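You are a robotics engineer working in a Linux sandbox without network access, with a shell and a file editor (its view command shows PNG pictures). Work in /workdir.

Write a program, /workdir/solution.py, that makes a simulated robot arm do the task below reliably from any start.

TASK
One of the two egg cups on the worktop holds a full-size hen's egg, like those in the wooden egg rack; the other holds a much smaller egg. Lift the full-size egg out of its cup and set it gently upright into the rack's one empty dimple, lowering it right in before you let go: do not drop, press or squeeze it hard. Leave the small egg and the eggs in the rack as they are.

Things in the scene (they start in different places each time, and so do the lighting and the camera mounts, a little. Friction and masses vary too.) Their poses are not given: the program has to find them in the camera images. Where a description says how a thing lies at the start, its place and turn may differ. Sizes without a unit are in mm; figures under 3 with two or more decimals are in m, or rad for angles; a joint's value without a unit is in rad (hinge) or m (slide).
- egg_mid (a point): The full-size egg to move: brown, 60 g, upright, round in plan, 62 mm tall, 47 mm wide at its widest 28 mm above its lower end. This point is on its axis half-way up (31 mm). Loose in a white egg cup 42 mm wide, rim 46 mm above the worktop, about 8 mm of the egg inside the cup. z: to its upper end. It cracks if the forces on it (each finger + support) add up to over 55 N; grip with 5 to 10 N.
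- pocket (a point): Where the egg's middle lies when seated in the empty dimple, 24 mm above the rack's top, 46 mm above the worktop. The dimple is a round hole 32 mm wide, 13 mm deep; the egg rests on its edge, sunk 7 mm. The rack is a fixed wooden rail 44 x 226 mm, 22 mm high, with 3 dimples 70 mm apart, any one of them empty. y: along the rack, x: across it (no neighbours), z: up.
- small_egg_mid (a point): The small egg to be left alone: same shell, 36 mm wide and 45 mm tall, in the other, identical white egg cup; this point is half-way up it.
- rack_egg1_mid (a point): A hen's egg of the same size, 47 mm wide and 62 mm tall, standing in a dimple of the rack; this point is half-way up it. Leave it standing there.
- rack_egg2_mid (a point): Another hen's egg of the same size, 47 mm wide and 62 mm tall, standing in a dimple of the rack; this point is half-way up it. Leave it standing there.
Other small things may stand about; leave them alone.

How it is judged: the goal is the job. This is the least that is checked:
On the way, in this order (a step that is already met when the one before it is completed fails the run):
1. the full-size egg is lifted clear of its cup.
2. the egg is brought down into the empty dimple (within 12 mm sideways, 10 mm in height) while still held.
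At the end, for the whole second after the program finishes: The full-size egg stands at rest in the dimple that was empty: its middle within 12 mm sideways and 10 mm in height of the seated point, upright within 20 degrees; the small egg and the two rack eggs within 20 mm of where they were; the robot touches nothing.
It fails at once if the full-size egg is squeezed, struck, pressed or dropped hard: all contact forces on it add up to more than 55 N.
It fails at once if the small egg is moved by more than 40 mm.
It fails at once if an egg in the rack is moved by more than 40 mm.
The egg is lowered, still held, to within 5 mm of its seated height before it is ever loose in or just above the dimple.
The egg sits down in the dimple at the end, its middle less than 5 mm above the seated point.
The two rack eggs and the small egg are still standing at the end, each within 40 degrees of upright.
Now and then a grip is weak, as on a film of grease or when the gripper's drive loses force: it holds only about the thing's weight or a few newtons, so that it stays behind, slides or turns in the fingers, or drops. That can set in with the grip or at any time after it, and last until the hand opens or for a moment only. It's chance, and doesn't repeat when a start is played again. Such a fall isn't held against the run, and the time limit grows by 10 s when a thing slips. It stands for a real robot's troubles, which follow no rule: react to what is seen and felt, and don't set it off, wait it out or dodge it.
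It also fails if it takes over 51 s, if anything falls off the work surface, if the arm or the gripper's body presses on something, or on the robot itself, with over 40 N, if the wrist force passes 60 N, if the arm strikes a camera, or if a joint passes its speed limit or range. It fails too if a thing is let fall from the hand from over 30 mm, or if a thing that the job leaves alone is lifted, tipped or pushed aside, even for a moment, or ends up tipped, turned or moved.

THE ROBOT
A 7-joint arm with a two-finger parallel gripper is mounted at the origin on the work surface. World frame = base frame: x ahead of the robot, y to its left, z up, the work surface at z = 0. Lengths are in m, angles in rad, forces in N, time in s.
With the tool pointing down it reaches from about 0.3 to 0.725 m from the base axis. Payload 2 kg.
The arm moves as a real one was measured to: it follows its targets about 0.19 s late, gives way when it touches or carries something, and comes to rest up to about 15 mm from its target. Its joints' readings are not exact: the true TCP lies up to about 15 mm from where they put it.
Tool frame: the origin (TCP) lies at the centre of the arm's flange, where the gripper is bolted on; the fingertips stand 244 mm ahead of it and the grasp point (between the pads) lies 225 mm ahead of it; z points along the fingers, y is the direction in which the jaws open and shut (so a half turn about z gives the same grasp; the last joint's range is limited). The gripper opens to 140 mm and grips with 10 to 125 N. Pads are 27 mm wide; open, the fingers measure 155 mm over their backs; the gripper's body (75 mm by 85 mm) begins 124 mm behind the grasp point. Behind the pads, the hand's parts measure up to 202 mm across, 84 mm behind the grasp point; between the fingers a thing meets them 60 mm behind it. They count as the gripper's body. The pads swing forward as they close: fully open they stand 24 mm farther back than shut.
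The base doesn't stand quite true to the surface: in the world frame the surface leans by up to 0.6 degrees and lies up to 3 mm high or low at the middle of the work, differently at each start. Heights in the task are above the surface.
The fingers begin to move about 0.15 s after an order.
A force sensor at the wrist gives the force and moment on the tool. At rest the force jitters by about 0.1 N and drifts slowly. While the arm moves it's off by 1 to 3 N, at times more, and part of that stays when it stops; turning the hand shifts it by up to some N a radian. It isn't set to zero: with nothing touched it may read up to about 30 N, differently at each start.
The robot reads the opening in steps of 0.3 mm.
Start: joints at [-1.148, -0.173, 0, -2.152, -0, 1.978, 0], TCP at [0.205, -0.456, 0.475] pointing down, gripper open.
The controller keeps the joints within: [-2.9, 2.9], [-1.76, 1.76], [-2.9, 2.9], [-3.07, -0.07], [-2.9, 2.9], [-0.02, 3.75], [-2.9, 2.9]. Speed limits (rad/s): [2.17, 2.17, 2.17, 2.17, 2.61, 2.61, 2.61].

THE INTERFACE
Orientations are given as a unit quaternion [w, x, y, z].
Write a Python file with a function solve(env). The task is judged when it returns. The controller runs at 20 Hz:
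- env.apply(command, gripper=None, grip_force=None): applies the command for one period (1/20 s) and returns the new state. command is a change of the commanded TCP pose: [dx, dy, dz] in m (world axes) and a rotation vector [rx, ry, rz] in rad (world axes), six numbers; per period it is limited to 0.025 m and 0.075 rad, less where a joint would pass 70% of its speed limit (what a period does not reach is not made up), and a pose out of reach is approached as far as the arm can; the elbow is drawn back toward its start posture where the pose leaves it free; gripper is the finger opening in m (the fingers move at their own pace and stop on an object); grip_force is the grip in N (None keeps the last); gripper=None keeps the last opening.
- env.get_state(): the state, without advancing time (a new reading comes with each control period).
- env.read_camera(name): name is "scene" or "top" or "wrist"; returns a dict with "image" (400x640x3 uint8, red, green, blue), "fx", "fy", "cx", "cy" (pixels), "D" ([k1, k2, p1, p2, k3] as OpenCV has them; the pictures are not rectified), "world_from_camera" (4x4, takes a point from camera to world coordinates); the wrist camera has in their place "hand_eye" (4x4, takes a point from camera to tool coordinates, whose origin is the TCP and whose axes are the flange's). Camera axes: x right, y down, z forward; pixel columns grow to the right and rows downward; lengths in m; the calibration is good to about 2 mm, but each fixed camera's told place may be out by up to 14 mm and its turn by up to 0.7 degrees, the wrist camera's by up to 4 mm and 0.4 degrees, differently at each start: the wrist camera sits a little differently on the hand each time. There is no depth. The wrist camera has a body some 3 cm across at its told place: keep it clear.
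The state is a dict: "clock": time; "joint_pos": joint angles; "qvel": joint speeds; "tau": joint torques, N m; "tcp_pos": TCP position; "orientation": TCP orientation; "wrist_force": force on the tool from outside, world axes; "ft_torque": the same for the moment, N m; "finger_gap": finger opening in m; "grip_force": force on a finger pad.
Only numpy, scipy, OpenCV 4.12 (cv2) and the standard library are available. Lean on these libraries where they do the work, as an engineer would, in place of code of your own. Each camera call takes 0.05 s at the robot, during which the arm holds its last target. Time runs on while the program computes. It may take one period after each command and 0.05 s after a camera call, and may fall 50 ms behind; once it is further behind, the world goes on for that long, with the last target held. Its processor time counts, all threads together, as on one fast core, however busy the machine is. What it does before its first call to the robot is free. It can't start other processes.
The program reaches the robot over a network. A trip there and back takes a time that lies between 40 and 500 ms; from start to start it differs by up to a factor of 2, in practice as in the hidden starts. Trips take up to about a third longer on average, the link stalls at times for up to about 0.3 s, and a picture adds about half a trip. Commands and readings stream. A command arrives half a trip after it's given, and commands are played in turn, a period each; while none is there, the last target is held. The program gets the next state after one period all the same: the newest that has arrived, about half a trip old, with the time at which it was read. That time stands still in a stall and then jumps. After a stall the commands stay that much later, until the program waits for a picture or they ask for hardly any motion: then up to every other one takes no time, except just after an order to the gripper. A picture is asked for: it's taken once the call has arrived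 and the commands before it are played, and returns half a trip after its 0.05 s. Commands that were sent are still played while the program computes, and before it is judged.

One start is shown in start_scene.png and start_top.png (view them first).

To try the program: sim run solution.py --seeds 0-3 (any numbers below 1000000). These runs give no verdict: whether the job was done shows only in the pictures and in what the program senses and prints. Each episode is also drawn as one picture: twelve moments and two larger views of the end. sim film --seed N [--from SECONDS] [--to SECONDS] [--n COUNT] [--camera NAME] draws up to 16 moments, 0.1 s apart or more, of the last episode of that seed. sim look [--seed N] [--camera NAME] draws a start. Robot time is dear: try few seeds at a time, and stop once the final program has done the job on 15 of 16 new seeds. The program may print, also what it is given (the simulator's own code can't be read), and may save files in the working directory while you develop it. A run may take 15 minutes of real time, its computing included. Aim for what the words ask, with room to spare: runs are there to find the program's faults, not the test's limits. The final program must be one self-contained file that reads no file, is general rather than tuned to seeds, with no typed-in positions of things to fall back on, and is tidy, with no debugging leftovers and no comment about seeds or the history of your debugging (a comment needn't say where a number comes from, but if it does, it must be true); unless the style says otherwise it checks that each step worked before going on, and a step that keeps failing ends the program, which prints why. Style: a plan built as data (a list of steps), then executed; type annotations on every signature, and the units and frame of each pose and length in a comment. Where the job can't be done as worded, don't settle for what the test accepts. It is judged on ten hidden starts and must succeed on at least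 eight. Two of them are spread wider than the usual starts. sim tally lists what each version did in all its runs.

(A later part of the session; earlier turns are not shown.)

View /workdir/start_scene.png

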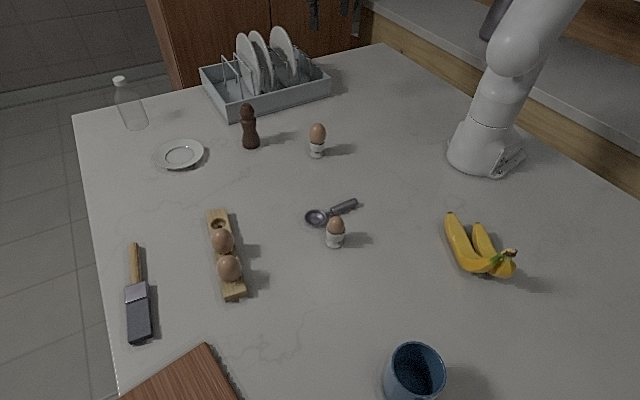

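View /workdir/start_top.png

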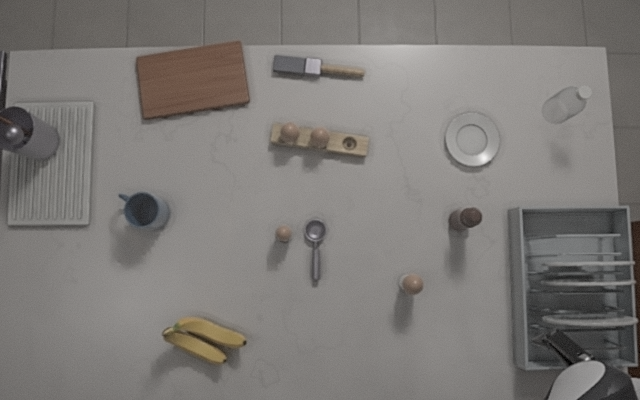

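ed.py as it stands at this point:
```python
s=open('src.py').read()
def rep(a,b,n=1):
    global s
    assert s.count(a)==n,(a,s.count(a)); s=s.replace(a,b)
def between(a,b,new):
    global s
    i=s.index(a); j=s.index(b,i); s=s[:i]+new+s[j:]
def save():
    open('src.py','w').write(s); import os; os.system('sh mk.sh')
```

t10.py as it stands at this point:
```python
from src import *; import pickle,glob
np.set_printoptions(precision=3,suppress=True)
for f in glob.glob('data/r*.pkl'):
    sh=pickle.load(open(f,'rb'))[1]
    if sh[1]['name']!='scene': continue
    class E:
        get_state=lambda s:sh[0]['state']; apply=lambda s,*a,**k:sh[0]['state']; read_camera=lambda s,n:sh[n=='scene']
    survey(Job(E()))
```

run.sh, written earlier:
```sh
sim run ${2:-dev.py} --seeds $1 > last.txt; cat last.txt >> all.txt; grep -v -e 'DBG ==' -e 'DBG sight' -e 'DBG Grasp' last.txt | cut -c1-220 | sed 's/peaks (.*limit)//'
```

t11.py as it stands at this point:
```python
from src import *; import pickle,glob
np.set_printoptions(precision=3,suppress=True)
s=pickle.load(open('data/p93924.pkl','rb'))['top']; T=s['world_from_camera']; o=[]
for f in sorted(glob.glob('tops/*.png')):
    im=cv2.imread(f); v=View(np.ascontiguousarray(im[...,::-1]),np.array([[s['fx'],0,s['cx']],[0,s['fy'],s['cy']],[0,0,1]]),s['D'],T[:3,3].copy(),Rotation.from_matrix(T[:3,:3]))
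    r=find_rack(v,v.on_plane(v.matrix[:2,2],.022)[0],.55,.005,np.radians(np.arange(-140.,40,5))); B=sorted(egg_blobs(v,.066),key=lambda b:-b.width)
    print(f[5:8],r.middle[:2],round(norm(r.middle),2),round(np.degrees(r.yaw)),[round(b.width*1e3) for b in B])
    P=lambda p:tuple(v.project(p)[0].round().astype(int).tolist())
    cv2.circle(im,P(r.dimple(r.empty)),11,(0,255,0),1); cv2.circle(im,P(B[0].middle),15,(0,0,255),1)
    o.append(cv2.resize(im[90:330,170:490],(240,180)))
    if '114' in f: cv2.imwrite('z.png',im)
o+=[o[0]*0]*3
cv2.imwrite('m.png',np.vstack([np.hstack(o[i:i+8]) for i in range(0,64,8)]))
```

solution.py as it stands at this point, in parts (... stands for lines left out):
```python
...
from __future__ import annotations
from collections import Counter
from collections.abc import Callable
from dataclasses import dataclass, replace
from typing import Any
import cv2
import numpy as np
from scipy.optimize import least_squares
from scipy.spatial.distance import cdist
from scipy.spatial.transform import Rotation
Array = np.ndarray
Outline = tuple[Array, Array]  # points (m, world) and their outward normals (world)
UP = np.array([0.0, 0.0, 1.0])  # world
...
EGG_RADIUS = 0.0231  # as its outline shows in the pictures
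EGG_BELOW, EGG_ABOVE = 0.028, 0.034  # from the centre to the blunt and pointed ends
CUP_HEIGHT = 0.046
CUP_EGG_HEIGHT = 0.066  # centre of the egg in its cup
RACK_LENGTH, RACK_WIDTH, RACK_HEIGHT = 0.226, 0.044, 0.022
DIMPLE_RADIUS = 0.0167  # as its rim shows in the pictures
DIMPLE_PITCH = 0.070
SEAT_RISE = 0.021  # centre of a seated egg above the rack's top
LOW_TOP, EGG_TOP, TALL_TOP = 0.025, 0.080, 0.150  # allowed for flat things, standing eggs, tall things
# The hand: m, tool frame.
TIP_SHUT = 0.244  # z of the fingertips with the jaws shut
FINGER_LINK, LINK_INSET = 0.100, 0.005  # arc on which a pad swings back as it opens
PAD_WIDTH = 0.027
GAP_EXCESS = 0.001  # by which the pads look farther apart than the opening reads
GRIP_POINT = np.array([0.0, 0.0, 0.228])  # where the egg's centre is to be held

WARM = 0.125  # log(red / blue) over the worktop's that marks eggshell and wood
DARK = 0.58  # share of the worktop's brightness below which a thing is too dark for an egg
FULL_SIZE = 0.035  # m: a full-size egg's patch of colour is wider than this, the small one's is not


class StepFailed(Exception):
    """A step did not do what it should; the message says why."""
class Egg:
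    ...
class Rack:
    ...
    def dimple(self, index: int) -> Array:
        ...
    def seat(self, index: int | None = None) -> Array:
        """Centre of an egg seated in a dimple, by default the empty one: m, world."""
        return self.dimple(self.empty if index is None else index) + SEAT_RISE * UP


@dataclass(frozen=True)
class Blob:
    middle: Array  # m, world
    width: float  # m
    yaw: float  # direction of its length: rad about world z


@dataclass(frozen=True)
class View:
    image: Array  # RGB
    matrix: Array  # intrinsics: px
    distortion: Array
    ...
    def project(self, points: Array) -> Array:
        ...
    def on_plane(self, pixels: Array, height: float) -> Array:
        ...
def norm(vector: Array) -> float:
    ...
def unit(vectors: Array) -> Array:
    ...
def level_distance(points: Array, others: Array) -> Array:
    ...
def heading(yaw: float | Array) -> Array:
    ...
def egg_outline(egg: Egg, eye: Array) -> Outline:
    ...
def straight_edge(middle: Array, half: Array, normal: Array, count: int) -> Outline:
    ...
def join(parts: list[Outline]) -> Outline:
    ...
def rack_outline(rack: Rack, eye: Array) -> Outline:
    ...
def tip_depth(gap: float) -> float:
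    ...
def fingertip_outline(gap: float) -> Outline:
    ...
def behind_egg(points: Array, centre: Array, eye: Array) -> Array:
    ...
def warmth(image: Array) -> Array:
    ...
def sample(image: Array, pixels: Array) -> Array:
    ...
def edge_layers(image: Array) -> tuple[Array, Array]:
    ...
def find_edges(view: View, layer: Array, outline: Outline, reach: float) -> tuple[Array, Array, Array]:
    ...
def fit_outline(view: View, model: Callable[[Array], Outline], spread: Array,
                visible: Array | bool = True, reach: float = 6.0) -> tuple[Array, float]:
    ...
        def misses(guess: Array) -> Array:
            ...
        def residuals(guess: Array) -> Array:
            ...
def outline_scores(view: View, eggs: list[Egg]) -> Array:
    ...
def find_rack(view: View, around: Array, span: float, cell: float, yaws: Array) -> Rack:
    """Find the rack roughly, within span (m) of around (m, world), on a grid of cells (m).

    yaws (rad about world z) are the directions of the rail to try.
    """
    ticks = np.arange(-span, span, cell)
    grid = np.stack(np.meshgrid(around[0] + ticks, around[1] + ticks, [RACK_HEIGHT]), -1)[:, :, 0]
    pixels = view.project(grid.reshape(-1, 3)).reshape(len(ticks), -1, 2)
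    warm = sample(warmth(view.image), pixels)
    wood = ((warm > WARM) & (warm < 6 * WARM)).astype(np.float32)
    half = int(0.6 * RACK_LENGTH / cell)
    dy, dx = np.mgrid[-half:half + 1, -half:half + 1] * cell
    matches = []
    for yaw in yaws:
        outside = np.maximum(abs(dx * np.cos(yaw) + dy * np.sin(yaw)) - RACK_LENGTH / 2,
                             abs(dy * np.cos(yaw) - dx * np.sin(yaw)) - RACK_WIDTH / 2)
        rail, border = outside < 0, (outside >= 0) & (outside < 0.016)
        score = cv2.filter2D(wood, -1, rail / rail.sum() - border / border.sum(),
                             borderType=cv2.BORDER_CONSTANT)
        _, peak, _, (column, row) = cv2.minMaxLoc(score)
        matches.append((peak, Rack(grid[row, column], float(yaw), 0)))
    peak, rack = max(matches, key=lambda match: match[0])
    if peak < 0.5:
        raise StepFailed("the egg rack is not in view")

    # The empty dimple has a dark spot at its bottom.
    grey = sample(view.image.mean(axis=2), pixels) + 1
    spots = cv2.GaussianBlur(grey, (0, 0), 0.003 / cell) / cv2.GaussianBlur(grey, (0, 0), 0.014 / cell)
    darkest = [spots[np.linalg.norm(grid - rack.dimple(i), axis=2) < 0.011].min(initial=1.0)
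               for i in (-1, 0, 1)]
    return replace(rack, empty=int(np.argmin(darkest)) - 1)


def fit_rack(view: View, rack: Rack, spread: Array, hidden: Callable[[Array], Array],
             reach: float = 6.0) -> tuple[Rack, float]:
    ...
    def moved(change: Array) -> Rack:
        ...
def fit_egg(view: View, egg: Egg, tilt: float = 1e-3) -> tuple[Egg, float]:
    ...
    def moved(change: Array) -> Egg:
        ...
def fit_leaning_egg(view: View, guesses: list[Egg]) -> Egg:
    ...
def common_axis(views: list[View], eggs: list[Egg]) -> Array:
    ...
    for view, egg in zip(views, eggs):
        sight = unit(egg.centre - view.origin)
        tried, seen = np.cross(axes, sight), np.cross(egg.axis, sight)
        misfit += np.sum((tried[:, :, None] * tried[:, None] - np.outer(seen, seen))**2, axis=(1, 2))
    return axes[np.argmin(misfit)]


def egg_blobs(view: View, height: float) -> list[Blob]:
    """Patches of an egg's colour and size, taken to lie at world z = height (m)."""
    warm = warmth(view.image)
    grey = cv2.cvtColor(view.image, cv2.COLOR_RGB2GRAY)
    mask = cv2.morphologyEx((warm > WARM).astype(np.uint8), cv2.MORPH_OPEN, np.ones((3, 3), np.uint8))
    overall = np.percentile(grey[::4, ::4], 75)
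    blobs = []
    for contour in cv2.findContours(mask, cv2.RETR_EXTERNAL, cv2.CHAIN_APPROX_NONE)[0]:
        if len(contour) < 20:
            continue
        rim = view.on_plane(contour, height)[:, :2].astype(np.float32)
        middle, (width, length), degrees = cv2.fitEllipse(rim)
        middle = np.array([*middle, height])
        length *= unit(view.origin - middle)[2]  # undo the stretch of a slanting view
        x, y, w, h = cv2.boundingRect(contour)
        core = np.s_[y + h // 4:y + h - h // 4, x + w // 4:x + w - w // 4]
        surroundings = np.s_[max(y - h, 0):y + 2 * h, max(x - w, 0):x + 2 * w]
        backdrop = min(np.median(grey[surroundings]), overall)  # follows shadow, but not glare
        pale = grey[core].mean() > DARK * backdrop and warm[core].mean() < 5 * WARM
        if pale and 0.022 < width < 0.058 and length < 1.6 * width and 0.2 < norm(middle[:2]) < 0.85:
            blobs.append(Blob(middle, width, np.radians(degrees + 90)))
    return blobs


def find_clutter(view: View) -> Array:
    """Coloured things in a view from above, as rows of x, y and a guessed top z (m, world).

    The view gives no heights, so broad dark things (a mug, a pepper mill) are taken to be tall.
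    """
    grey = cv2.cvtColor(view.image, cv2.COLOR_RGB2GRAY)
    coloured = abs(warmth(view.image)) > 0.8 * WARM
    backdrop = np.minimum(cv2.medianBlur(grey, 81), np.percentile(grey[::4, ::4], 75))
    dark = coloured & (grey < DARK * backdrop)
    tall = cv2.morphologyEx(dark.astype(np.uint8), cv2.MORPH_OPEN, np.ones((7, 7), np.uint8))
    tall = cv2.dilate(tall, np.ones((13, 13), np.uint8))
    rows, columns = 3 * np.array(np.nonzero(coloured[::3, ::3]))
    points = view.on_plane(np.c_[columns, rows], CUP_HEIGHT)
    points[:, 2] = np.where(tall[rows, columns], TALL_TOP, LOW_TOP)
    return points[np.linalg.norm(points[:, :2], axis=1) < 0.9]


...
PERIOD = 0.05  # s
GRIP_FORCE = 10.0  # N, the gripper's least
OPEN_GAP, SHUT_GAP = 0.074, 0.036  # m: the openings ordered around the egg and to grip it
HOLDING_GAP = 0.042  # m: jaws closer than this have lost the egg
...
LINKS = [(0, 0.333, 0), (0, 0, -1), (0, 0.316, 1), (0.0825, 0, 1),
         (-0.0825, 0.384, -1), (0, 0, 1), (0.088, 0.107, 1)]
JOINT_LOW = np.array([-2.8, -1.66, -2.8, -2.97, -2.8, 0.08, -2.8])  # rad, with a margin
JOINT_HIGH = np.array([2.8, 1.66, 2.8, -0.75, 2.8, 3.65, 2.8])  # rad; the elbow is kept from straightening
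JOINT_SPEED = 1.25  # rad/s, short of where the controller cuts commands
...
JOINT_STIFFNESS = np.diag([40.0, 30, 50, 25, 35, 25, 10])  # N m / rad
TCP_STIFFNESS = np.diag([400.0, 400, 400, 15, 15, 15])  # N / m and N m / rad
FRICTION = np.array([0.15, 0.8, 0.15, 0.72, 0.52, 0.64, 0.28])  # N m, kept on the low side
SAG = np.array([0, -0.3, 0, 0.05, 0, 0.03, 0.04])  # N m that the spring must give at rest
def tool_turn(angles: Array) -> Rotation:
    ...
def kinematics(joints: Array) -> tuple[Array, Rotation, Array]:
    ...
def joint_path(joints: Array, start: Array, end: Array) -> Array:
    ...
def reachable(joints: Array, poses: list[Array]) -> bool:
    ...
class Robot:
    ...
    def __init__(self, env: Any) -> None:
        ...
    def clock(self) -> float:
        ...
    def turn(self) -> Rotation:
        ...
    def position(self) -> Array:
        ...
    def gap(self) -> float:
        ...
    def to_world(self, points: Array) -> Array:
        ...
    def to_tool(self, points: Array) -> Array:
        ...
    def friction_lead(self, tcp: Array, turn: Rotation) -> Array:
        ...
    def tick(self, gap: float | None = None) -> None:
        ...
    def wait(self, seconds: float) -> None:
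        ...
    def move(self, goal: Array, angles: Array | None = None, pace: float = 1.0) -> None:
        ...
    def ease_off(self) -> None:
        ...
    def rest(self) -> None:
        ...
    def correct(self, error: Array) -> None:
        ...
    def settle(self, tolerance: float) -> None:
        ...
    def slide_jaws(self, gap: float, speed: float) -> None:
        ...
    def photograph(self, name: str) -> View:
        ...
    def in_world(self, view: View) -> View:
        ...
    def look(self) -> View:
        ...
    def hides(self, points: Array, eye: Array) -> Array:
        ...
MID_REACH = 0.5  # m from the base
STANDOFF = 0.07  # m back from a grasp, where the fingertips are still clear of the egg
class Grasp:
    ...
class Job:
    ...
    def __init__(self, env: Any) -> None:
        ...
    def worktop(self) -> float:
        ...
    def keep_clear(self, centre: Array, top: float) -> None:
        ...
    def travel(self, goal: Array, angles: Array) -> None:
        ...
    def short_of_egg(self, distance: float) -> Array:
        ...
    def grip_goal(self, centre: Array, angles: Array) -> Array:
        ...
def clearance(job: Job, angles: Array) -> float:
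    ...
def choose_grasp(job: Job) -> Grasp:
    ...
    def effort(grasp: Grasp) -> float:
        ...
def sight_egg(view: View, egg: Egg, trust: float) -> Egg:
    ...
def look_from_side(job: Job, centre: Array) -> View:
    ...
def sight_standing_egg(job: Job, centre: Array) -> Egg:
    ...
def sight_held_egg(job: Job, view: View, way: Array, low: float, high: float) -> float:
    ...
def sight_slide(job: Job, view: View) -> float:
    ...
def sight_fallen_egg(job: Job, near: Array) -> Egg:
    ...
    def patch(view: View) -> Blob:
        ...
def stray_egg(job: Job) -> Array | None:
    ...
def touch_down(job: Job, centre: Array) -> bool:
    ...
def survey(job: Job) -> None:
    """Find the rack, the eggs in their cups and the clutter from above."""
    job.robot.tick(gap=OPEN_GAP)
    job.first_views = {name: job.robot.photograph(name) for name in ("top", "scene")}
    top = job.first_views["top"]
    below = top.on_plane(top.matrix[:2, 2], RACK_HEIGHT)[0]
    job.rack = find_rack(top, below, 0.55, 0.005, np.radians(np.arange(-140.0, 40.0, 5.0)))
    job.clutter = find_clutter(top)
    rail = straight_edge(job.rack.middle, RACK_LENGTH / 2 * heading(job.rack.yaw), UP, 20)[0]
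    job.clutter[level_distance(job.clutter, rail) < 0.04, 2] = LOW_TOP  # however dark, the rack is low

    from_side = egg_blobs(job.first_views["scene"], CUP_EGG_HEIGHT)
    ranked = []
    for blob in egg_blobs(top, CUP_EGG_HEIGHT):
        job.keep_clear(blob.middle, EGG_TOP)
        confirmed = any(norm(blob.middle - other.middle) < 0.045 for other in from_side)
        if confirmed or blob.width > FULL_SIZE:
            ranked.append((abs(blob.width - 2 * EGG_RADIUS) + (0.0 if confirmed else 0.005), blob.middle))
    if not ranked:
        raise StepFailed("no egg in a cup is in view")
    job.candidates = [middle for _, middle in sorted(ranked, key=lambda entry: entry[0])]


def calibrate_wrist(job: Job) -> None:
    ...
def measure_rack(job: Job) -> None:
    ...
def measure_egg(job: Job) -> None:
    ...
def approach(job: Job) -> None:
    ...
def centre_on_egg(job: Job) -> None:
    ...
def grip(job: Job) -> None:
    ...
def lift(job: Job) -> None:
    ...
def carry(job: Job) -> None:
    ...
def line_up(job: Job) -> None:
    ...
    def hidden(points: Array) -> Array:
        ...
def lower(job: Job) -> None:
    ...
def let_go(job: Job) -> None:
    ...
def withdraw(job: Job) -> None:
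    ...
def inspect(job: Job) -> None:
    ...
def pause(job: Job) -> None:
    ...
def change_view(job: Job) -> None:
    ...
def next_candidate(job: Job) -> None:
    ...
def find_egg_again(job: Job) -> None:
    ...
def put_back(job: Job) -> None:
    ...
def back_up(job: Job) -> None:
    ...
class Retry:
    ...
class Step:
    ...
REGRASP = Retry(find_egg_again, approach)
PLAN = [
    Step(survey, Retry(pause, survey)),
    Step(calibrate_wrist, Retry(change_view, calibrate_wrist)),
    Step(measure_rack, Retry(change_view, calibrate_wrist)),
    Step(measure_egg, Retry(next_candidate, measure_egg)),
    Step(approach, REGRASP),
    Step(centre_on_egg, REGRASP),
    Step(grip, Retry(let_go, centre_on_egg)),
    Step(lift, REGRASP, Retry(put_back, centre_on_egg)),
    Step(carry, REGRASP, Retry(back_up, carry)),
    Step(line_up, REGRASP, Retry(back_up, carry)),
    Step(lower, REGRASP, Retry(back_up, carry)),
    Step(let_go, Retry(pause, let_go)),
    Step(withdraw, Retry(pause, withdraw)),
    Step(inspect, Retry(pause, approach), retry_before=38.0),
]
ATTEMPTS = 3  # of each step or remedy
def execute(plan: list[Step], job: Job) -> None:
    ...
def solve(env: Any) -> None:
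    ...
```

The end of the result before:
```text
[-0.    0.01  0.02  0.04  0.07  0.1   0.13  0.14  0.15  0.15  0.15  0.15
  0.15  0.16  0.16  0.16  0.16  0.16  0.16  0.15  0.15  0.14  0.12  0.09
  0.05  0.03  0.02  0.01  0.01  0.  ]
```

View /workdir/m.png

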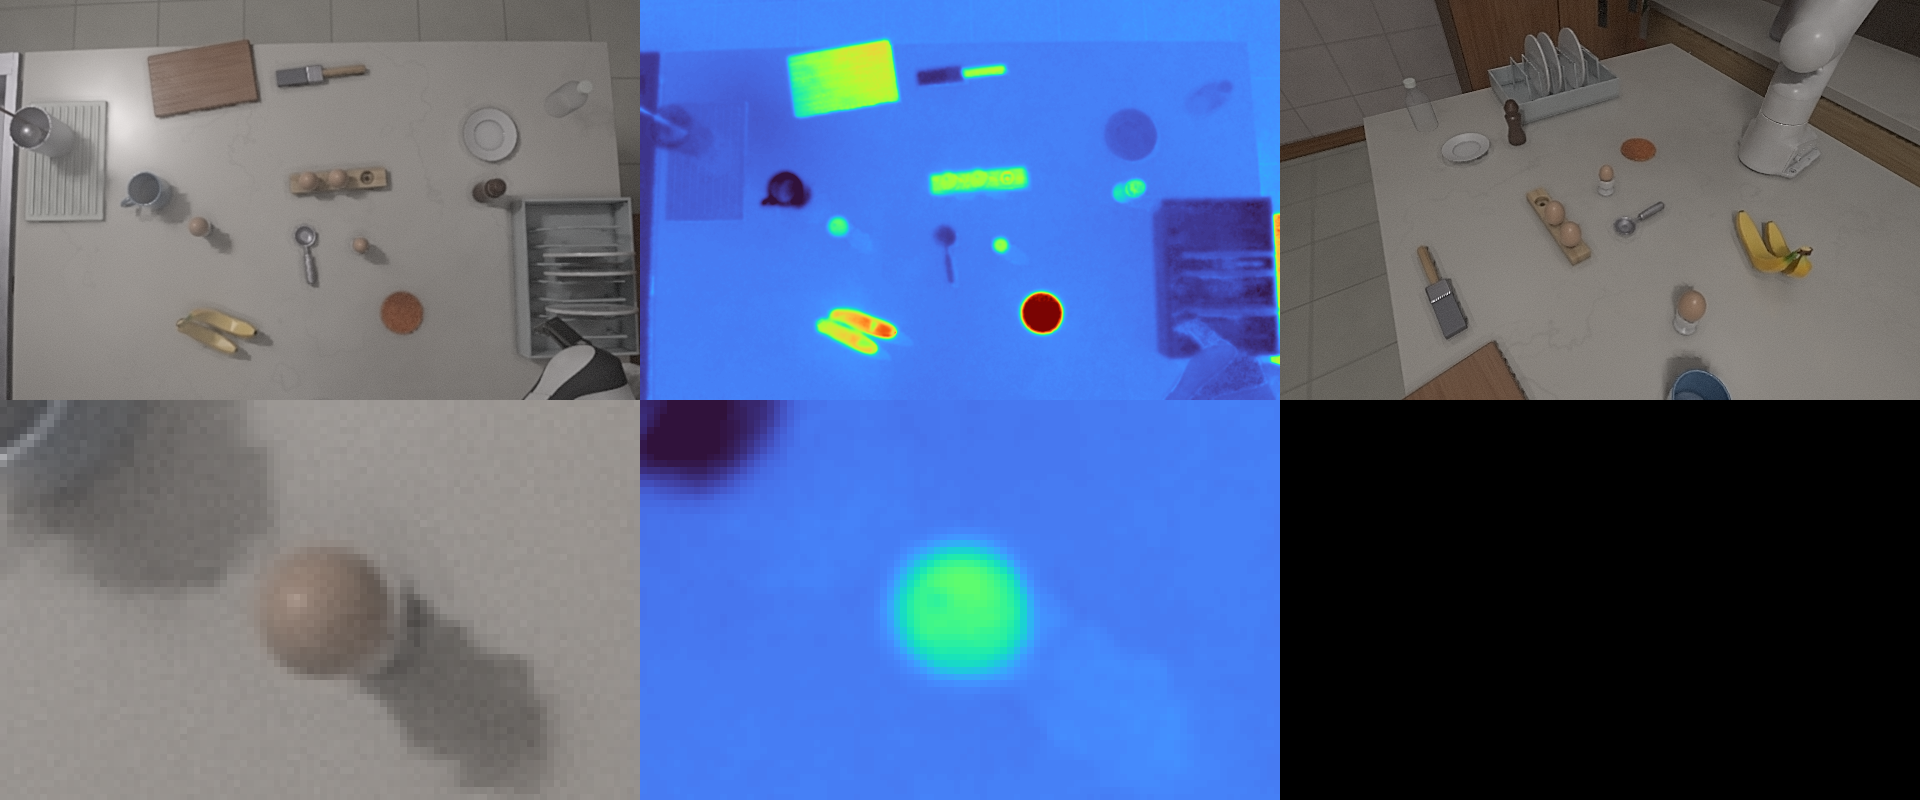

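```bash
cd /workdir; python3 - <<'E'
from ed import *
between("def egg_blobs(","def find_clutter",'''def patches(mask: Array, corner: tuple[int, int] = (0, 0)) -> list[Array]:
    """Contours (px) of all but the smallest patches of a mask whose top left is at corner (px)."""
    clean = cv2.morphologyEx(mask.astype(np.uint8), cv2.MORPH_OPEN, np.ones((3, 3), np.uint8))
    contours, _ = cv2.findContours(clean, cv2.RETR_EXTERNAL, cv2.CHAIN_APPROX_NONE, offset=corner)
    return [contour for contour in contours if len(contour) >= 16]


def egg_blobs(view: View, height: float) -> list[Blob]:
    """Patches of an egg's colour and size, taken to lie at world z = height (m)."""
    warm = warmth(view.image)
    grey = cv2.cvtColor(view.image, cv2.COLOR_RGB2GRAY)
    overall = np.percentile(grey[::4, ::4], 75)
    blobs = []
    for patch in patches(warm > WARM):
        x, y, w, h = cv2.boundingRect(patch)
        left, top = max(x - w, 0), max(y - h, 0)
        core = np.s_[y + h // 4:y + h - h // 4, x + w // 4:x + w - w // 4]
        surroundings = np.s_[top:y + 2 * h, left:x + 2 * w]
        backdrop = min(np.median(grey[surroundings]), overall)  # follows shadow, but not glare
        colour = warm[core].mean()
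        if grey[core].mean() < DARK * backdrop or not WARM < colour < 5 * WARM:
            continue
        # Glare pales the shell, so its edge is taken at half the patch's own colour.
        for contour in patches(warm[surroundings] > colour / 2, (left, top)):
            if cv2.pointPolygonTest(contour, (x + w / 2, y + h / 2), False) < 0:
                continue
            rim = view.on_plane(contour, height)[:, :2].astype(np.float32)
            middle, (width, length), degrees = cv2.fitEllipse(rim)
            middle = np.array([*middle, height])
            length *= unit(view.origin - middle)[2]  # undo the stretch of a slanting view
            if 0.022 < width < 0.058 and length < 1.6 * width and 0.2 < norm(middle[:2]) < WORK_RADIUS:
                blobs.append(Blob(middle, width, length, np.radians(degrees + 90)))
    return blobs


''')
rep("    width: float  # m\n","    width: float  # m\n    length: float  # m\n")
rep("WARM = 0.125","WORK_RADIUS = 0.82  # m from the base axis, beyond which no egg or rack is looked for\nWARM = 0.11")
rep("warm < 6 * WARM","warm < 7 * WARM"); rep("> 0.8 * WARM","> 0.9 * WARM")
rep("cv2.minMaxLoc(score)","cv2.minMaxLoc(score, in_reach)")
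rep("    half = int(0.6","    in_reach = (np.linalg.norm(grid, axis=2) < WORK_RADIUS).astype(np.uint8)\n    half = int(0.6")
rep("        if confirmed or blob.width > FULL_SIZE:","        if blob.length < 1.2 * blob.width and (confirmed or blob.width > FULL_SIZE):")
save()
E
sed -i 's/\[round(b.width\*1e3) for b in B\]/[(round(b.width*1e3),round(float(b.length\/b.width),2)) for b in B]/' t11.py; for i in $(seq 5 16); do cp pics/look_$i.png tops/9$(printf %02d $((i-1))).png; done; python3 t11.py | cut -c1-110; python3 t10.py | cut -c1-150
```

```text
114 [ 0.676 -0.054] 0.68 -85 [(39, 1.05), (32, 1.01)]
300 [ 0.566 -0.004] 0.57 -95 [(40, 1.0), (38, 1.07), (32, 1.01)]
301 [ 0.536 -0.079] 0.54 -80 [(40, 1.03), (31, 1.02)]
302 [0.611 0.156] 0.63 -90 [(38, 1.08), (32, 1.08)]
303 [ 0.571 -0.009] 0.57 -95 [(41, 1.03), (33, 1.03)]
304 [0.586 0.076] 0.59 -85 [(42, 0.99), (31, 1.02)]
305 [0.691 0.041] 0.69 -90 [(40, 1.03), (30, 1.05)]
306 [ 0.716 -0.064] 0.72 -80 [(40, 1.02), (30, 1.03)]
307 [0.596 0.066] 0.6 -80 [(38, 1.06), (36, 1.37), (32, 1.0)]
308 [ 0.646 -0.089] 0.65 -90 [(40, 1.03), (34, 1.01)]
309 [ 0.516 -0.164] 0.54 -90 [(40, 1.01), (32, 1.08)]
310 [0.601 0.201] 0.63 -85 [(42, 0.99), (31, 1.03)]
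311 [0.676 0.036] 0.68 -85 [(39, 1.03), (32, 1.01)]
312 [ 0.646 -0.079] 0.65 -100 [(39, 1.04), (32, 0.99)]
313 [ 0.691 -0.139] 0.7 -95 [(40, 1.07), (32, 1.04)]
314 [0.561 0.136] 0.58 -85 [(39, 1.02), (29, 1.04)]
315 [0.556 0.076] 0.56 -85 [(39, 1.04), (32, 1.01)]
316 [ 0.646 -0.139] 0.66 -90 [(41, 1.02), (32, 1.03)]
317 [ 0.566 -0.009] 0.57 -85 [(41, 1.0), (30, 1.05)]
318 [0.691 0.121] 0.7 -100 [(40, 1.04), (30, 1.01)]
319 [0.706 0.021] 0.71 -95 [(41, 1.24), (40, 1.01), (30, 1.04)]
320 [0.716 0.041] 0.72 -85 [(40, 1.04), (32, 1.02)]
321 [ 0.591 -0.029] 0.59 -85 [(40, 1.03), (32, 1.01)]
322 [0.696 0.031] 0.7 -95 [(40, 1.11), (31, 1.03)]
323 [ 0.511 -0.019] 0.51 -85 [(41, 1.03), (32, 1.02)]
324 [0.691 0.121] 0.7 -95 [(40, 1.03), (31, 1.06)]
325 [ 0.706 -0.119] 0.72 -85 [(40, 1.03), (39, 1.17), (31, 1.05)]
326 [0.526 0.001] 0.53 -80 [(42, 1.01), (32, 1.02)]
327 [ 0.686 -0.074] 0.69 -95 [(39, 1.0), (30, 1.0)]
328 [0.606 0.001] 0.61 -85 [(41, 1.0), (31, 1.06)]
329 [ 0.561 -0.019] 0.56 -75 [(41, 1.03), (31, 1.05)]
330 [0.561 0.141] 0.58 -95 [(41, 1.03), (32, 1.02)]
331 [ 0.716 -0.004] 0.72 -95 [(41, 1.01), (32, 1.05)]
332 [0.666 0.091] 0.67 -85 [(40, 1.03), (34, 1.45), (31, 1.01)]
333 [0.626 0.151] 0.64 -85 [(42, 1.0), (30, 1.04)]
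334 [0.601 0.006] 0.6 -95 [(39, 1.05), (38, 1.32), (32, 1.02), (27, 1.53)]
335 [0.526 0.031] 0.53 -90 [(41, 1.0), (30, 1.09)]
336 [ 0.671 -0.004] 0.67 -100 [(40, 1.05), (31, 1.05)]
337 [ 0.591 -0.049] 0.59 -80 [(40, 1.01), (30, 1.08)]
338 [ 0.641 -0.004] 0.64 -90 [(41, 1.02), (31, 1.06)]
339 [ 0.706 -0.014] 0.71 -80 [(40, 1.04), (32, 1.04)]
340 [ 0.686 -0.109] 0.69 -85 [(40, 1.05), (31, 1.02)]
341 [ 0.691 -0.049] 0.69 -80 [(40, 1.04), (31, 1.04)]
342 [0.541 0.006] 0.54 -100 [(41, 1.02), (30, 1.02)]
343 [ 0.681 -0.049] 0.68 -100 [(40, 1.01), (31, 1.02)]
344 [0.581 0.056] 0.58 -95 [(39, 1.07), (30, 1.0)]
345 [ 0.601 -0.029] 0.6 -100 [(41, 1.02), (32, 0.99)]
346 [ 0.666 -0.069] 0.67 -100 [(41, 1.08), (31, 1.05)]
347 [ 0.536 -0.109] 0.55 -95 [(41, 1.03), (29, 1.07)]
348 [ 0.676 -0.109] 0.68 -85 [(41, 1.01), (30, 1.04)]
349 [0.666 0.116] 0.68 -95 [(39, 1.07), (31, 1.05)]
350 [ 0.626 -0.049] 0.63 -90 [(42, 0.99), (30, 1.05)]
351 [ 0.646 -0.104] 0.65 -90 [(41, 1.0), (30, 1.07)]
352 [ 0.591 -0.039] 0.59 -85 [(40, 1.06), (31, 1.04)]
353 [0.556 0.026] 0.56 -85 [(40, 1.06), (32, 1.04)]
354 [ 0.641 -0.069] 0.64 -80 [(41, 1.01), (38, 1.28), (30, 1.04)]
355 [0.631 0.056] 0.63 -90 [(39, 1.04), (29, 1.05)]
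356 [0.651 0.036] 0.65 -95 [(41, 1.03), (32, 1.05)]
357 [0.676 0.016] 0.68 -80 [(42, 0.99), (31, 1.06)]
358 [ 0.611 -0.059] 0.61 -85 [(39, 1.06), (34, 1.18), (30, 1.05)]
359 [0.591 0.101] 0.6 -80 [(42, 1.03), (31, 1.02)]
904 [0.551 0.081] 0.56 -95 [(39, 1.08), (38, 1.12), (30, 1.05)]
905 [ 0.701 -0.029] 0.7 -95 [(41, 1.02), (31, 1.03)]
906 [0.671 0.001] 0.67 -95 [(41, 1.0), (33, 1.04)]
907 [ 0.636 -0.014] 0.64 -95 [(40, 1.04), (33, 1.0)]
908 [0.596 0.031] 0.6 -85 [(39, 1.03), (32, 1.0)]
909 [ 0.676 -0.019] 0.68 -85 [(40, 1.04), (31, 1.07)]
910 [ 0.631 -0.074] 0.64 -95 [(41, 1.02), (30, 1.05)]
911 [0.561 0.041] 0.56 -100 [(41, 1.03), (31, 1.03)]
912 [0.696 0.096] 0.7 -100 [(40, 1.03), (32, 1.38), (31, 1.08)]
913 [0.571 0.156] 0.59 -95 [(39, 1.03), (30, 1.03)]
914 [0.581 0.031] 0.58 -80 [(41, 1.02), (32, 1.01)]
915 [0.631 0.176] 0.66 -100 [(39, 1.04), (38, 1.12), (31, 1.05)]
DBG [(0.006601657968759535, array([ 0.436, -0.263,  0.066])), (0.015017245215177534, array([0.504, 0.159, 0.066]))]
DBG [(0.014240261417627333, array([ 0.441, -0.214,  0.066])), (0.006204791617393492, array([0.501, 0.234, 0.066]))]
DBG [(0.005430437874794004, array([ 0.392, -0.148,  0.066])), (0.016036561009287832, array([0.447, 0.108, 0.066]))]
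DBG [(0.014492955309152601, array([0.459, 0.172, 0.066])), (0.014612333279848098, array([ 0.452, -0.367,  0.066])), (0.006591372442245481, array([0.53
DBG [(0.005092542868852613, array([0.35 , 0.219, 0.066]))]
DBG [(0.005888022732734678, array([ 0.456, -0.114,  0.066])), (0.015348406758904455, array([0.502, 0.127, 0.066]))]
DBG [(0.010574025464057921, array([ 0.441, -0.075,  0.066])), (0.014127347868680952, array([0.47 , 0.098, 0.066]))]
DBG [(0.015649276104569433, array([ 0.489, -0.064,  0.066])), (0.006268136453628538, array([0.553, 0.128, 0.066]))]
DBG [(0.015153814357519148, array([0.437, 0.184, 0.066])), (0.005659953010082243, array([ 0.532, -0.178,  0.066]))]
DBG [(0.015937561419606207, array([ 0.468, -0.038,  0.066])), (0.011167736154794692, array([0.581, 0.116, 0.066]))]
DBG [(0.01473656694293022, array([0.416, 0.178, 0.066])), (0.0056222307205200175, array([ 0.447, -0.089,  0.066]))]
DBG [(0.016234029334783552, array([0.455, 0.135, 0.066])), (0.006538961333036421, array([ 0.482, -0.144,  0.066]))]
```

```bash
cd /workdir; cat > t12.py <<'E'
from src import *; import pickle,glob,src
np.set_printoptions(precision=2,suppress=True,linewidth=200)
def V(s,im): T=s['world_from_camera']; return View(im,np.array([[s['fx'],0,s['cx']],[0,s['fy'],s['cy']],[0,0,1]]),s['D'],T[:3,3].copy(),Rotation.from_matrix(T[:3,:3]))
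s=pickle.load(open('data/p93924.pkl','rb'))['top']; E=[];M=[]
for f in sorted(glob.glob('tops/*.png')):
    v=V(s,np.ascontiguousarray(cv2.imread(f)[...,::-1])); L=np.log(cv2.blur(v.image.astype(np.float32),(9,9))+4); rg=L[...,0]-L[...,1]; rg-=np.median(rg); rb=L[...,0]-L[...,2]; rb-=np.median(rb)
    g=cv2.cvtColor(v.image,cv2.COLOR_RGB2GRAY); ra=cv2.blur(g,(9,9))/np.minimum(cv2.medianBlur(g,55),np.percentile(g,75))
    for b in egg_blobs(v,.066):
        x,y=v.project(b.middle)[0].round().astype(int); (M if b.middle[1]<-.31 else E).append([int(f[5:8]),b.middle[1],b.width*1e3,b.length/b.width,ra[y,x],rb[y,x],rg[y,x]/rb[y,x],ra[y,x]*rb[y,x]*10])
print(np.array(M)); print(np.percentile(E,[0,2,5,50,95,98,100],axis=0))
for f in glob.glob('data/r*.pkl'):
    sh=pickle.load(open(f,'rb'))[1]
    if sh[1]['name']!='scene': continue
    t,v=V(sh[0],sh[0]['image']),V(sh[1],sh[1]['image']); g=cv2.cvtColor(v.image,cv2.COLOR_RGB2GRAY); c=cv2.dilate(cv2.blur(warmth(v.image)*g/np.percentile(g,75),(7,7)),np.ones((15,15)))
    cl=find_clutter(t); m=cl[(cl[:,1]<-.3)&(cl[:,1]>-.45)&(abs(cl[:,0]-.5)<.1)].mean(0); m[2]=.066
    print(sample(c,v.project([b.middle for b in egg_blobs(t,.066)]+[m])[None])*10)
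E
python3 t12.py
```

```text
[[300.    -0.35  38.15   1.07   0.58   0.12   0.77   0.68]
 [307.    -0.39  36.04   1.37   0.7    0.11   0.83   0.77]
 [319.    -0.39  41.09   1.24   0.5    0.12   0.68   0.59]
 [322.    -0.31  40.42   1.11   0.92   0.23   0.56   2.12]
 [325.    -0.44  38.5    1.17   0.52   0.14   0.73   0.71]
 [332.    -0.35  34.12   1.45   0.54   0.11   0.68   0.59]
 [334.    -0.37  26.86   1.53   0.51   0.1    0.7    0.53]
 [334.    -0.41  37.67   1.32   0.66   0.15   0.73   0.95]
 [354.    -0.33  38.33   1.28   0.44   0.12   0.69   0.53]
 [358.    -0.38  33.62   1.18   0.54   0.11   0.73   0.58]
 [904.    -0.34  38.03   1.12   0.48   0.14   0.73   0.7 ]
 [912.    -0.32  31.6    1.38   0.34   0.12   0.68   0.39]
 [915.    -0.37  38.02   1.12   0.38   0.1    0.71   0.39]]
[[114.    -0.29  28.83   0.99   0.7    0.16   0.51   1.32]
 [300.    -0.27  29.51   0.99   0.72   0.2    0.52   1.58]
 [302.2   -0.23  29.94   1.     0.74   0.2    0.52   1.71]
 [335.     0.01  33.5    1.03   0.82   0.25   0.57   2.03]
 [911.8    0.22  41.4    1.08   0.91   0.28   0.62   2.37]
 [914.     0.25  41.8    1.08   0.94   0.29   0.62   2.4 ]
 [915.     0.3   42.44   1.09   0.95   0.29   0.62   2.5 ]]
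[[1.61 1.57 0.69]]
[[2.47 2.81 1.35]]
[[3.32 2.45 1.31]]
[[2.62 1.16 2.49 1.08]]
[[1.97 2.1  0.8 ]]
[[2.55 2.69 0.78]]
[[2.32 1.11 1.24]]
[[2.68 2.69 1.48]]
[[2.47 2.45 0.79]]
[[1.77 0.44 2.33 0.45]]
[[2.   1.61 0.81]]
[[2.86 2.78 1.48]]
```

```bash
cd /workdir; python3 - <<'E'
from ed import *
rep('''        colour = warm[core].mean()
        if grey[core].mean() < DARK * backdrop or not WARM < colour < 5 * WARM:''','''        colour, paleness = warm[core].mean(), grey[core].mean() / max(backdrop, 1.0)
        if paleness < DARK or colour * paleness < WARM or colour > 5 * WARM:  # too dark, dull or vivid''')
rep("blob.length < 1.2 * blob.width","blob.length < 1.25 * blob.width")
save()
E
python3 t12.py | head -9; python3 t11.py > o.txt; wc -l < o.txt; awk '{n=gsub(/\(/,"(")} n!=2' o.txt
python3 - <<'E'
from src import *; import pickle,glob
for f in glob.glob('data/r*.pkl'):
    sh=pickle.load(open(f,'rb'))[1]
    class E: get_state=lambda s:sh[5]['state']; read_camera=lambda s,n:sh[5]
    r=Robot(E()); v=r.look(); print([round(b.width*1e3) for b in egg_blobs(v,.066) if norm((b.middle-r.position)[:2])<.03],end=' ')
E
sh run.sh 114,358 solution.py
```

```text
[[307.    -0.39  36.04   1.37   0.7    0.11   0.83   0.77]
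 [322.    -0.31  40.42   1.11   0.92   0.23   0.56   2.12]
 [334.    -0.41  37.67   1.32   0.66   0.15   0.73   0.95]]
[[114.    -0.29  28.83   0.99   0.7    0.16   0.51   1.32]
 [300.    -0.27  29.51   0.99   0.72   0.2    0.52   1.58]
 [302.2   -0.23  29.94   1.     0.74   0.2    0.52   1.71]
 [335.     0.01  33.5    1.03   0.82   0.25   0.57   2.03]
 [911.8    0.22  41.4    1.08   0.91   0.28   0.62   2.37]
 [914.     0.25  41.8    1.08   0.94   0.29   0.62   2.4 ]
73
307 [0.596 0.066] 0.6 -80 [(38, 1.06), (36, 1.37), (32, 1.0)]
334 [0.601 0.006] 0.6 -95 [(39, 1.05), (38, 1.32), (32, 1.02)]
[43] [44] [45] [44] [43] [42] [44] [44] [44] [44] [44] [44] [43] [44] seed 114: ran (30.49 s, 0.66 s of it while the program computed)
  : {'wrist_N': 1.44, 'joint_speed': 0.37}
  printed:
    As seen, the egg is 1 mm from its seat and leans 5 degrees.
    29.1 s: the egg stands in the rack.
seed 358: ran (32.07 s, 0.65 s of it while the program computed)
  : {'wrist_N': 2.87, 'joint_speed': 0.41}
  printed:
    As seen, the egg is 2 mm from its seat and leans 4 degrees.
    30.6 s: the egg stands in the rack.
seed 114 drawn, picture: /workdir/pics/film_47_114.png
seed 358 drawn, picture: /workdir/pics/film_47_358.png
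2 run
```

```bash
cd /workdir; python3 - <<'E'
import ast,re
s=open('solution.py').read(); t=ast.parse(s)
for n in ast.walk(t):
    if isinstance(n,ast.FunctionDef) and (n.returns is None or any(a.annotation is None and a.arg!='self' for a in n.args.args)): print('untyped',n.name)
names={n.name for n in ast.walk(t) if isinstance(n,(ast.FunctionDef,ast.ClassDef))}|set(re.findall(r'\b[A-Z][A-Z_]{2,}\b',s))
print('once:',[n for n in names if len(re.findall(rf'\b{n}\b',s))<2]); print(re.findall(r'(?i)dbg|seed|pickle|open\(',s), max(map(len,s.splitlines())))
E
sh run.sh 500-507 solution.py | grep -v drawn
```

```text
once: ['INTER_LINEAR', 'BORDER_REPLICATE', 'RGB', 'BORDER_CONSTANT', 'CHAIN_APPROX_NONE', 'RETR_EXTERNAL', 'ZXY']
[] 114
seed 500: ran (27.12 s, 0.62 s of it while the program computed)
  : {'wrist_N': 2.26, 'joint_speed': 0.42}
  printed:
    As seen, the egg is 1 mm from its seat and leans 0 degrees.
    25.7 s: the egg stands in the rack.
seed 501: ran (29.14 s, 0.55 s of it while the program computed)
  : {'wrist_N': 2.34, 'joint_speed': 0.41}
  printed:
    As seen, the egg is 1 mm from its seat and leans 2 degrees.
    27.7 s: the egg stands in the rack.
seed 502: ran (33.29 s, 0.62 s of it while the program computed)
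  : {'wrist_N': 3.43, 'joint_speed': 0.41}
  printed:
    As seen, the egg is 1 mm from its seat and leans 3 degrees.
    31.9 s: the egg stands in the rack.
seed 503: ran (31.91 s, 0.59 s of it while the program computed)
  : {'wrist_N': 2.49, 'joint_speed': 0.41}
  printed:
    As seen, the egg is 1 mm from its seat and leans 2 degrees.
    30.5 s: the egg stands in the rack.
seed 504: ran (26.81 s, 0.62 s of it while the program computed)
  : {'wrist_N': 3.46, 'joint_speed': 0.36}
  printed:
    As seen, the egg is 1 mm from its seat and leans 1 degrees.
    25.4 s: the egg stands in the rack.
seed 505: ran (31.35 s, 0.7 s of it while the program computed)
  : {'wrist_N': 1.95, 'joint_speed': 0.4}
  printed:
    As seen, the egg is 1 mm from its seat and leans 3 degrees.
    29.9 s: the egg stands in the rack.
seed 506: ran (31.72 s, 0.55 s of it while the program computed)
  : {'wrist_N': 2.49, 'joint_speed': 0.44}
  printed:
    As seen, the egg is 1 mm from its seat and leans 4 degrees.
    30.3 s: the egg stands in the rack.
seed 507: ran (31.67 s, 0.66 s of it while the program computed)
  : {'wrist_N': 2.79, 'joint_speed': 0.41}
  printed:
    As seen, the egg is 0 mm from its seat and leans 3 degrees.
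    30.2 s: the egg stands in the rack.
8 run
```

```bash
cd /workdir; sh run.sh 508-515 solution.py | grep -v drawn; sim tally; python3 -c "
import cv2,glob,numpy as np
o=[]
for s in range(500,516):
    im=cv2.imread(glob.glob(f'pics/film_*_{s}.png')[-1]); a=cv2.resize(im[675:,:600],(400,300)); b=np.vstack([cv2.resize(im[:225,:300],(200,150)),cv2.resize(im[450:675,900:],(200,150))])
    cv2.putText(a,str(s),(5,40),0,.7,(0,255,255),2); o.append(np.hstack([b,a]))
o+=[o[0]*0]*2
cv2.imwrite('m.png',np.vstack([np.hstack(o[i:i+3]) for i in range(0,18,3)]))"
```

View /workdir/m.png

```text
seed 508: ran (28.12 s, 0.66 s of it while the program computed)
  : {'wrist_N': 2.34, 'joint_speed': 0.43}
  printed:
    As seen, the egg is 1 mm from its seat and leans 1 degrees.
    26.7 s: the egg stands in the rack.
seed 509: ran (29.04 s, 0.62 s of it while the program computed)
  : {'wrist_N': 1.59, 'joint_speed': 0.34}
  printed:
    As seen, the egg is 1 mm from its seat and leans 3 degrees.
    27.6 s: the egg stands in the rack.
seed 510: ran (28.23 s, 0.63 s of it while the program computed)
  : {'wrist_N': 3.04, 'joint_speed': 0.37}
  printed:
    As seen, the egg is 1 mm from its seat and leans 8 degrees.
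    26.8 s: the egg stands in the rack.
seed 511: ran (27.79 s, 0.65 s of it while the program computed)
  : {'wrist_N': 3.36, 'joint_speed': 0.37}
  printed:
    As seen, the egg is 2 mm from its seat and leans 5 degrees.
    26.4 s: the egg stands in the rack.
seed 512: ran (29.67 s, 0.53 s of it while the program computed)
  : {'wrist_N': 2.46, 'joint_speed': 0.41}
  printed:
    As seen, the egg is 1 mm from its seat and leans 3 degrees.
    28.2 s: the egg stands in the rack.
seed 513: ran (29.57 s, 0.63 s of it while the program computed)
  : {'wrist_N': 2.76, 'joint_speed': 0.37}
  printed:
    As seen, the egg is 2 mm from its seat and leans 3 degrees.
    28.1 s: the egg stands in the rack.
seed 514: ran (30.41 s, 0.57 s of it while the program computed)
  : {'wrist_N': 3.01, 'joint_speed': 0.36}
  printed:
    As seen, the egg is 2 mm from its seat and leans 1 degrees.
    29.0 s: the egg stands in the rack.
seed 515: ran (27.09 s, 0.47 s of it while the program computed)
  : {'wrist_N': 3.05, 'joint_speed': 0.39}
  printed:
    As seen, the egg is 2 mm from its seat and leans 2 degrees.
    25.7 s: the egg stands in the rack.
8 run
versions 1-4: 10 runs
version 5, dev.py: 6 runs, on seeds 10-15; peak wrist force 3 N, highest fall 0 mm, largest shift of a thing to be left alone 0 mm
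version 6, inj_lift.py: 1 runs, on seeds 16; peak wrist force 4 N, highest fall 4 mm, largest shift of a thing to be left alone 3 mm
version 7, inj_dimple.py: 1 runs, on seeds 17; peak wrist force 16 N, highest fall 7 mm, largest shift of a thing to be left alone 0 mm
version 8, inj_carry.py: 2 runs, on seeds 13-14; peak wrist force 2 N, highest fall 79 mm, largest shift of a thing to be left alone 98 mm
version 9, inj_lift.py: 1 runs, on seeds 16; peak wrist force 4 N, highest fall 4 mm, largest shift of a thing to be left alone 2 mm
version 10, inj_dimple.py: 1 runs, on seeds 17; peak wrist force 3 N, highest fall 8 mm, largest shift of a thing to be left alone 0 mm
version 11, inj_carry.py: 2 runs, on seeds 8,11; peak wrist force 4 N, highest fall 38 mm, largest shift of a thing to be left alone 224 mm
version 12, inj_dimple.py: 1 runs, on seeds 17; peak wrist force 3 N, highest fall 14 mm, largest shift of a thing to be left alone 0 mm
version 13, inj_carry.py: 2 runs, on seeds 8,11; peak wrist force 3 N, highest fall 63 mm, largest shift of a thing to be left alone 10 mm
version 14, inj_carry.py: 2 runs, on seeds 6,8; peak wrist force 3 N, highest fall 82 mm, largest shift of a thing to be left alone 1 mm
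version 15, solution.py: 16 runs, on seeds 100-115; peak wrist force 4 N, highest fall 0 mm, largest shift of a thing to be left alone 1 mm
version 16, solution.py as it stands: 18 runs, on seeds 114,358,500-515; peak wrist force 4 N, highest fall 0 mm, largest shift of a thing to be left alone 1 mm
```

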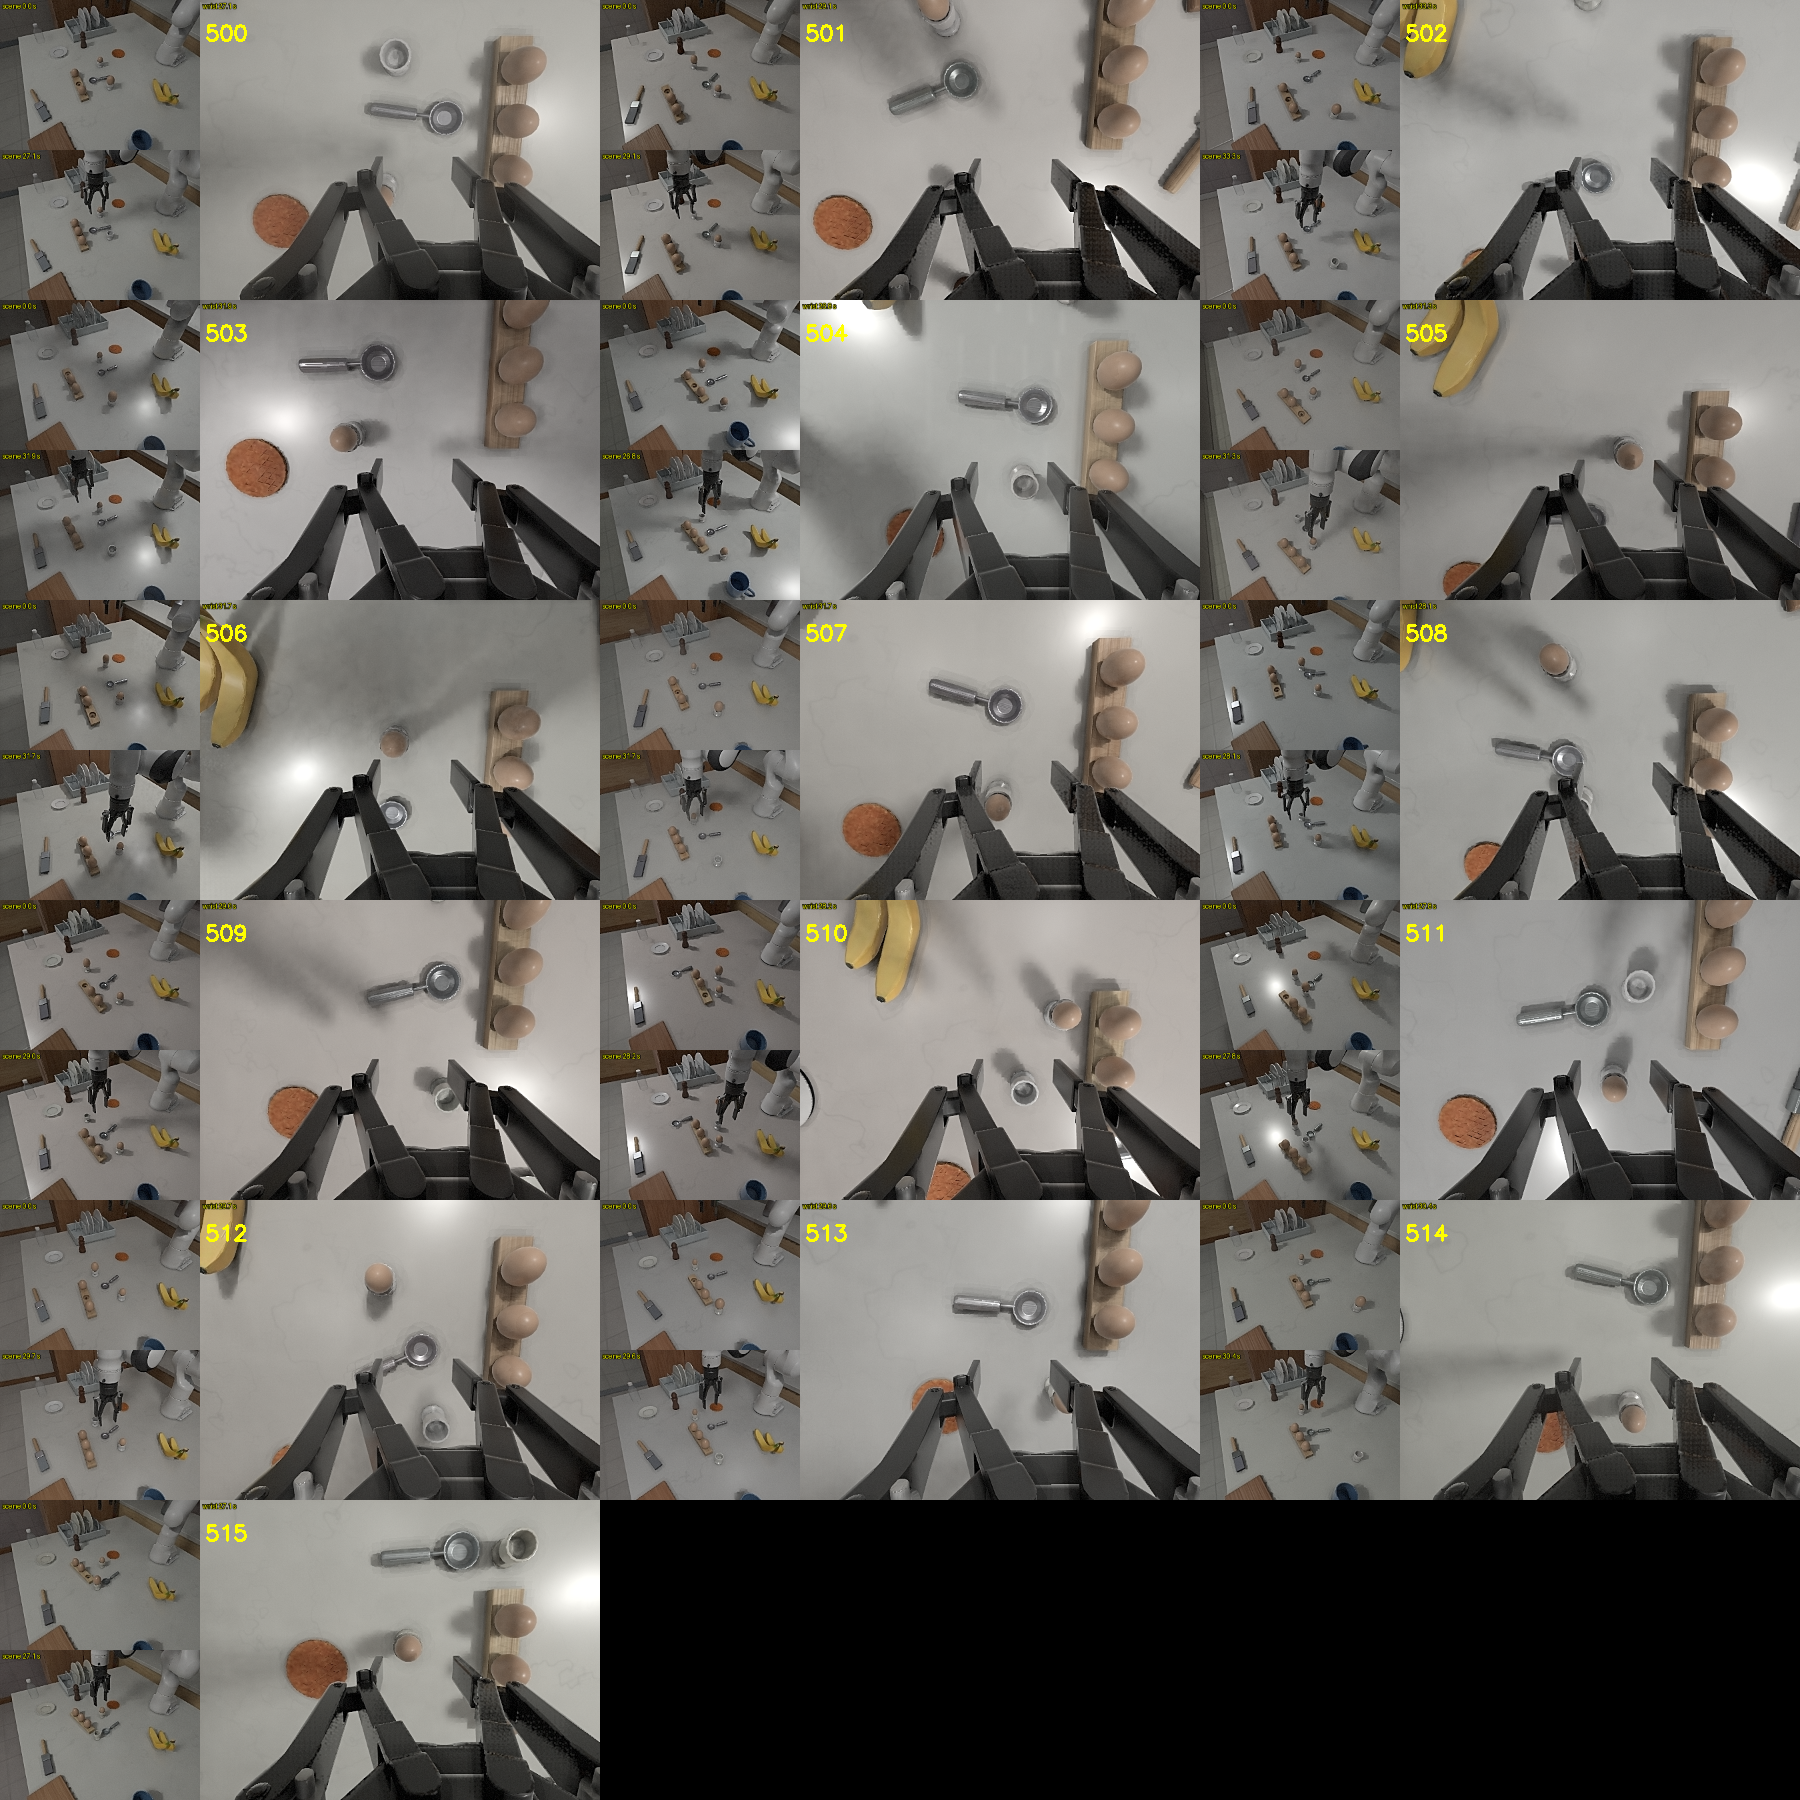

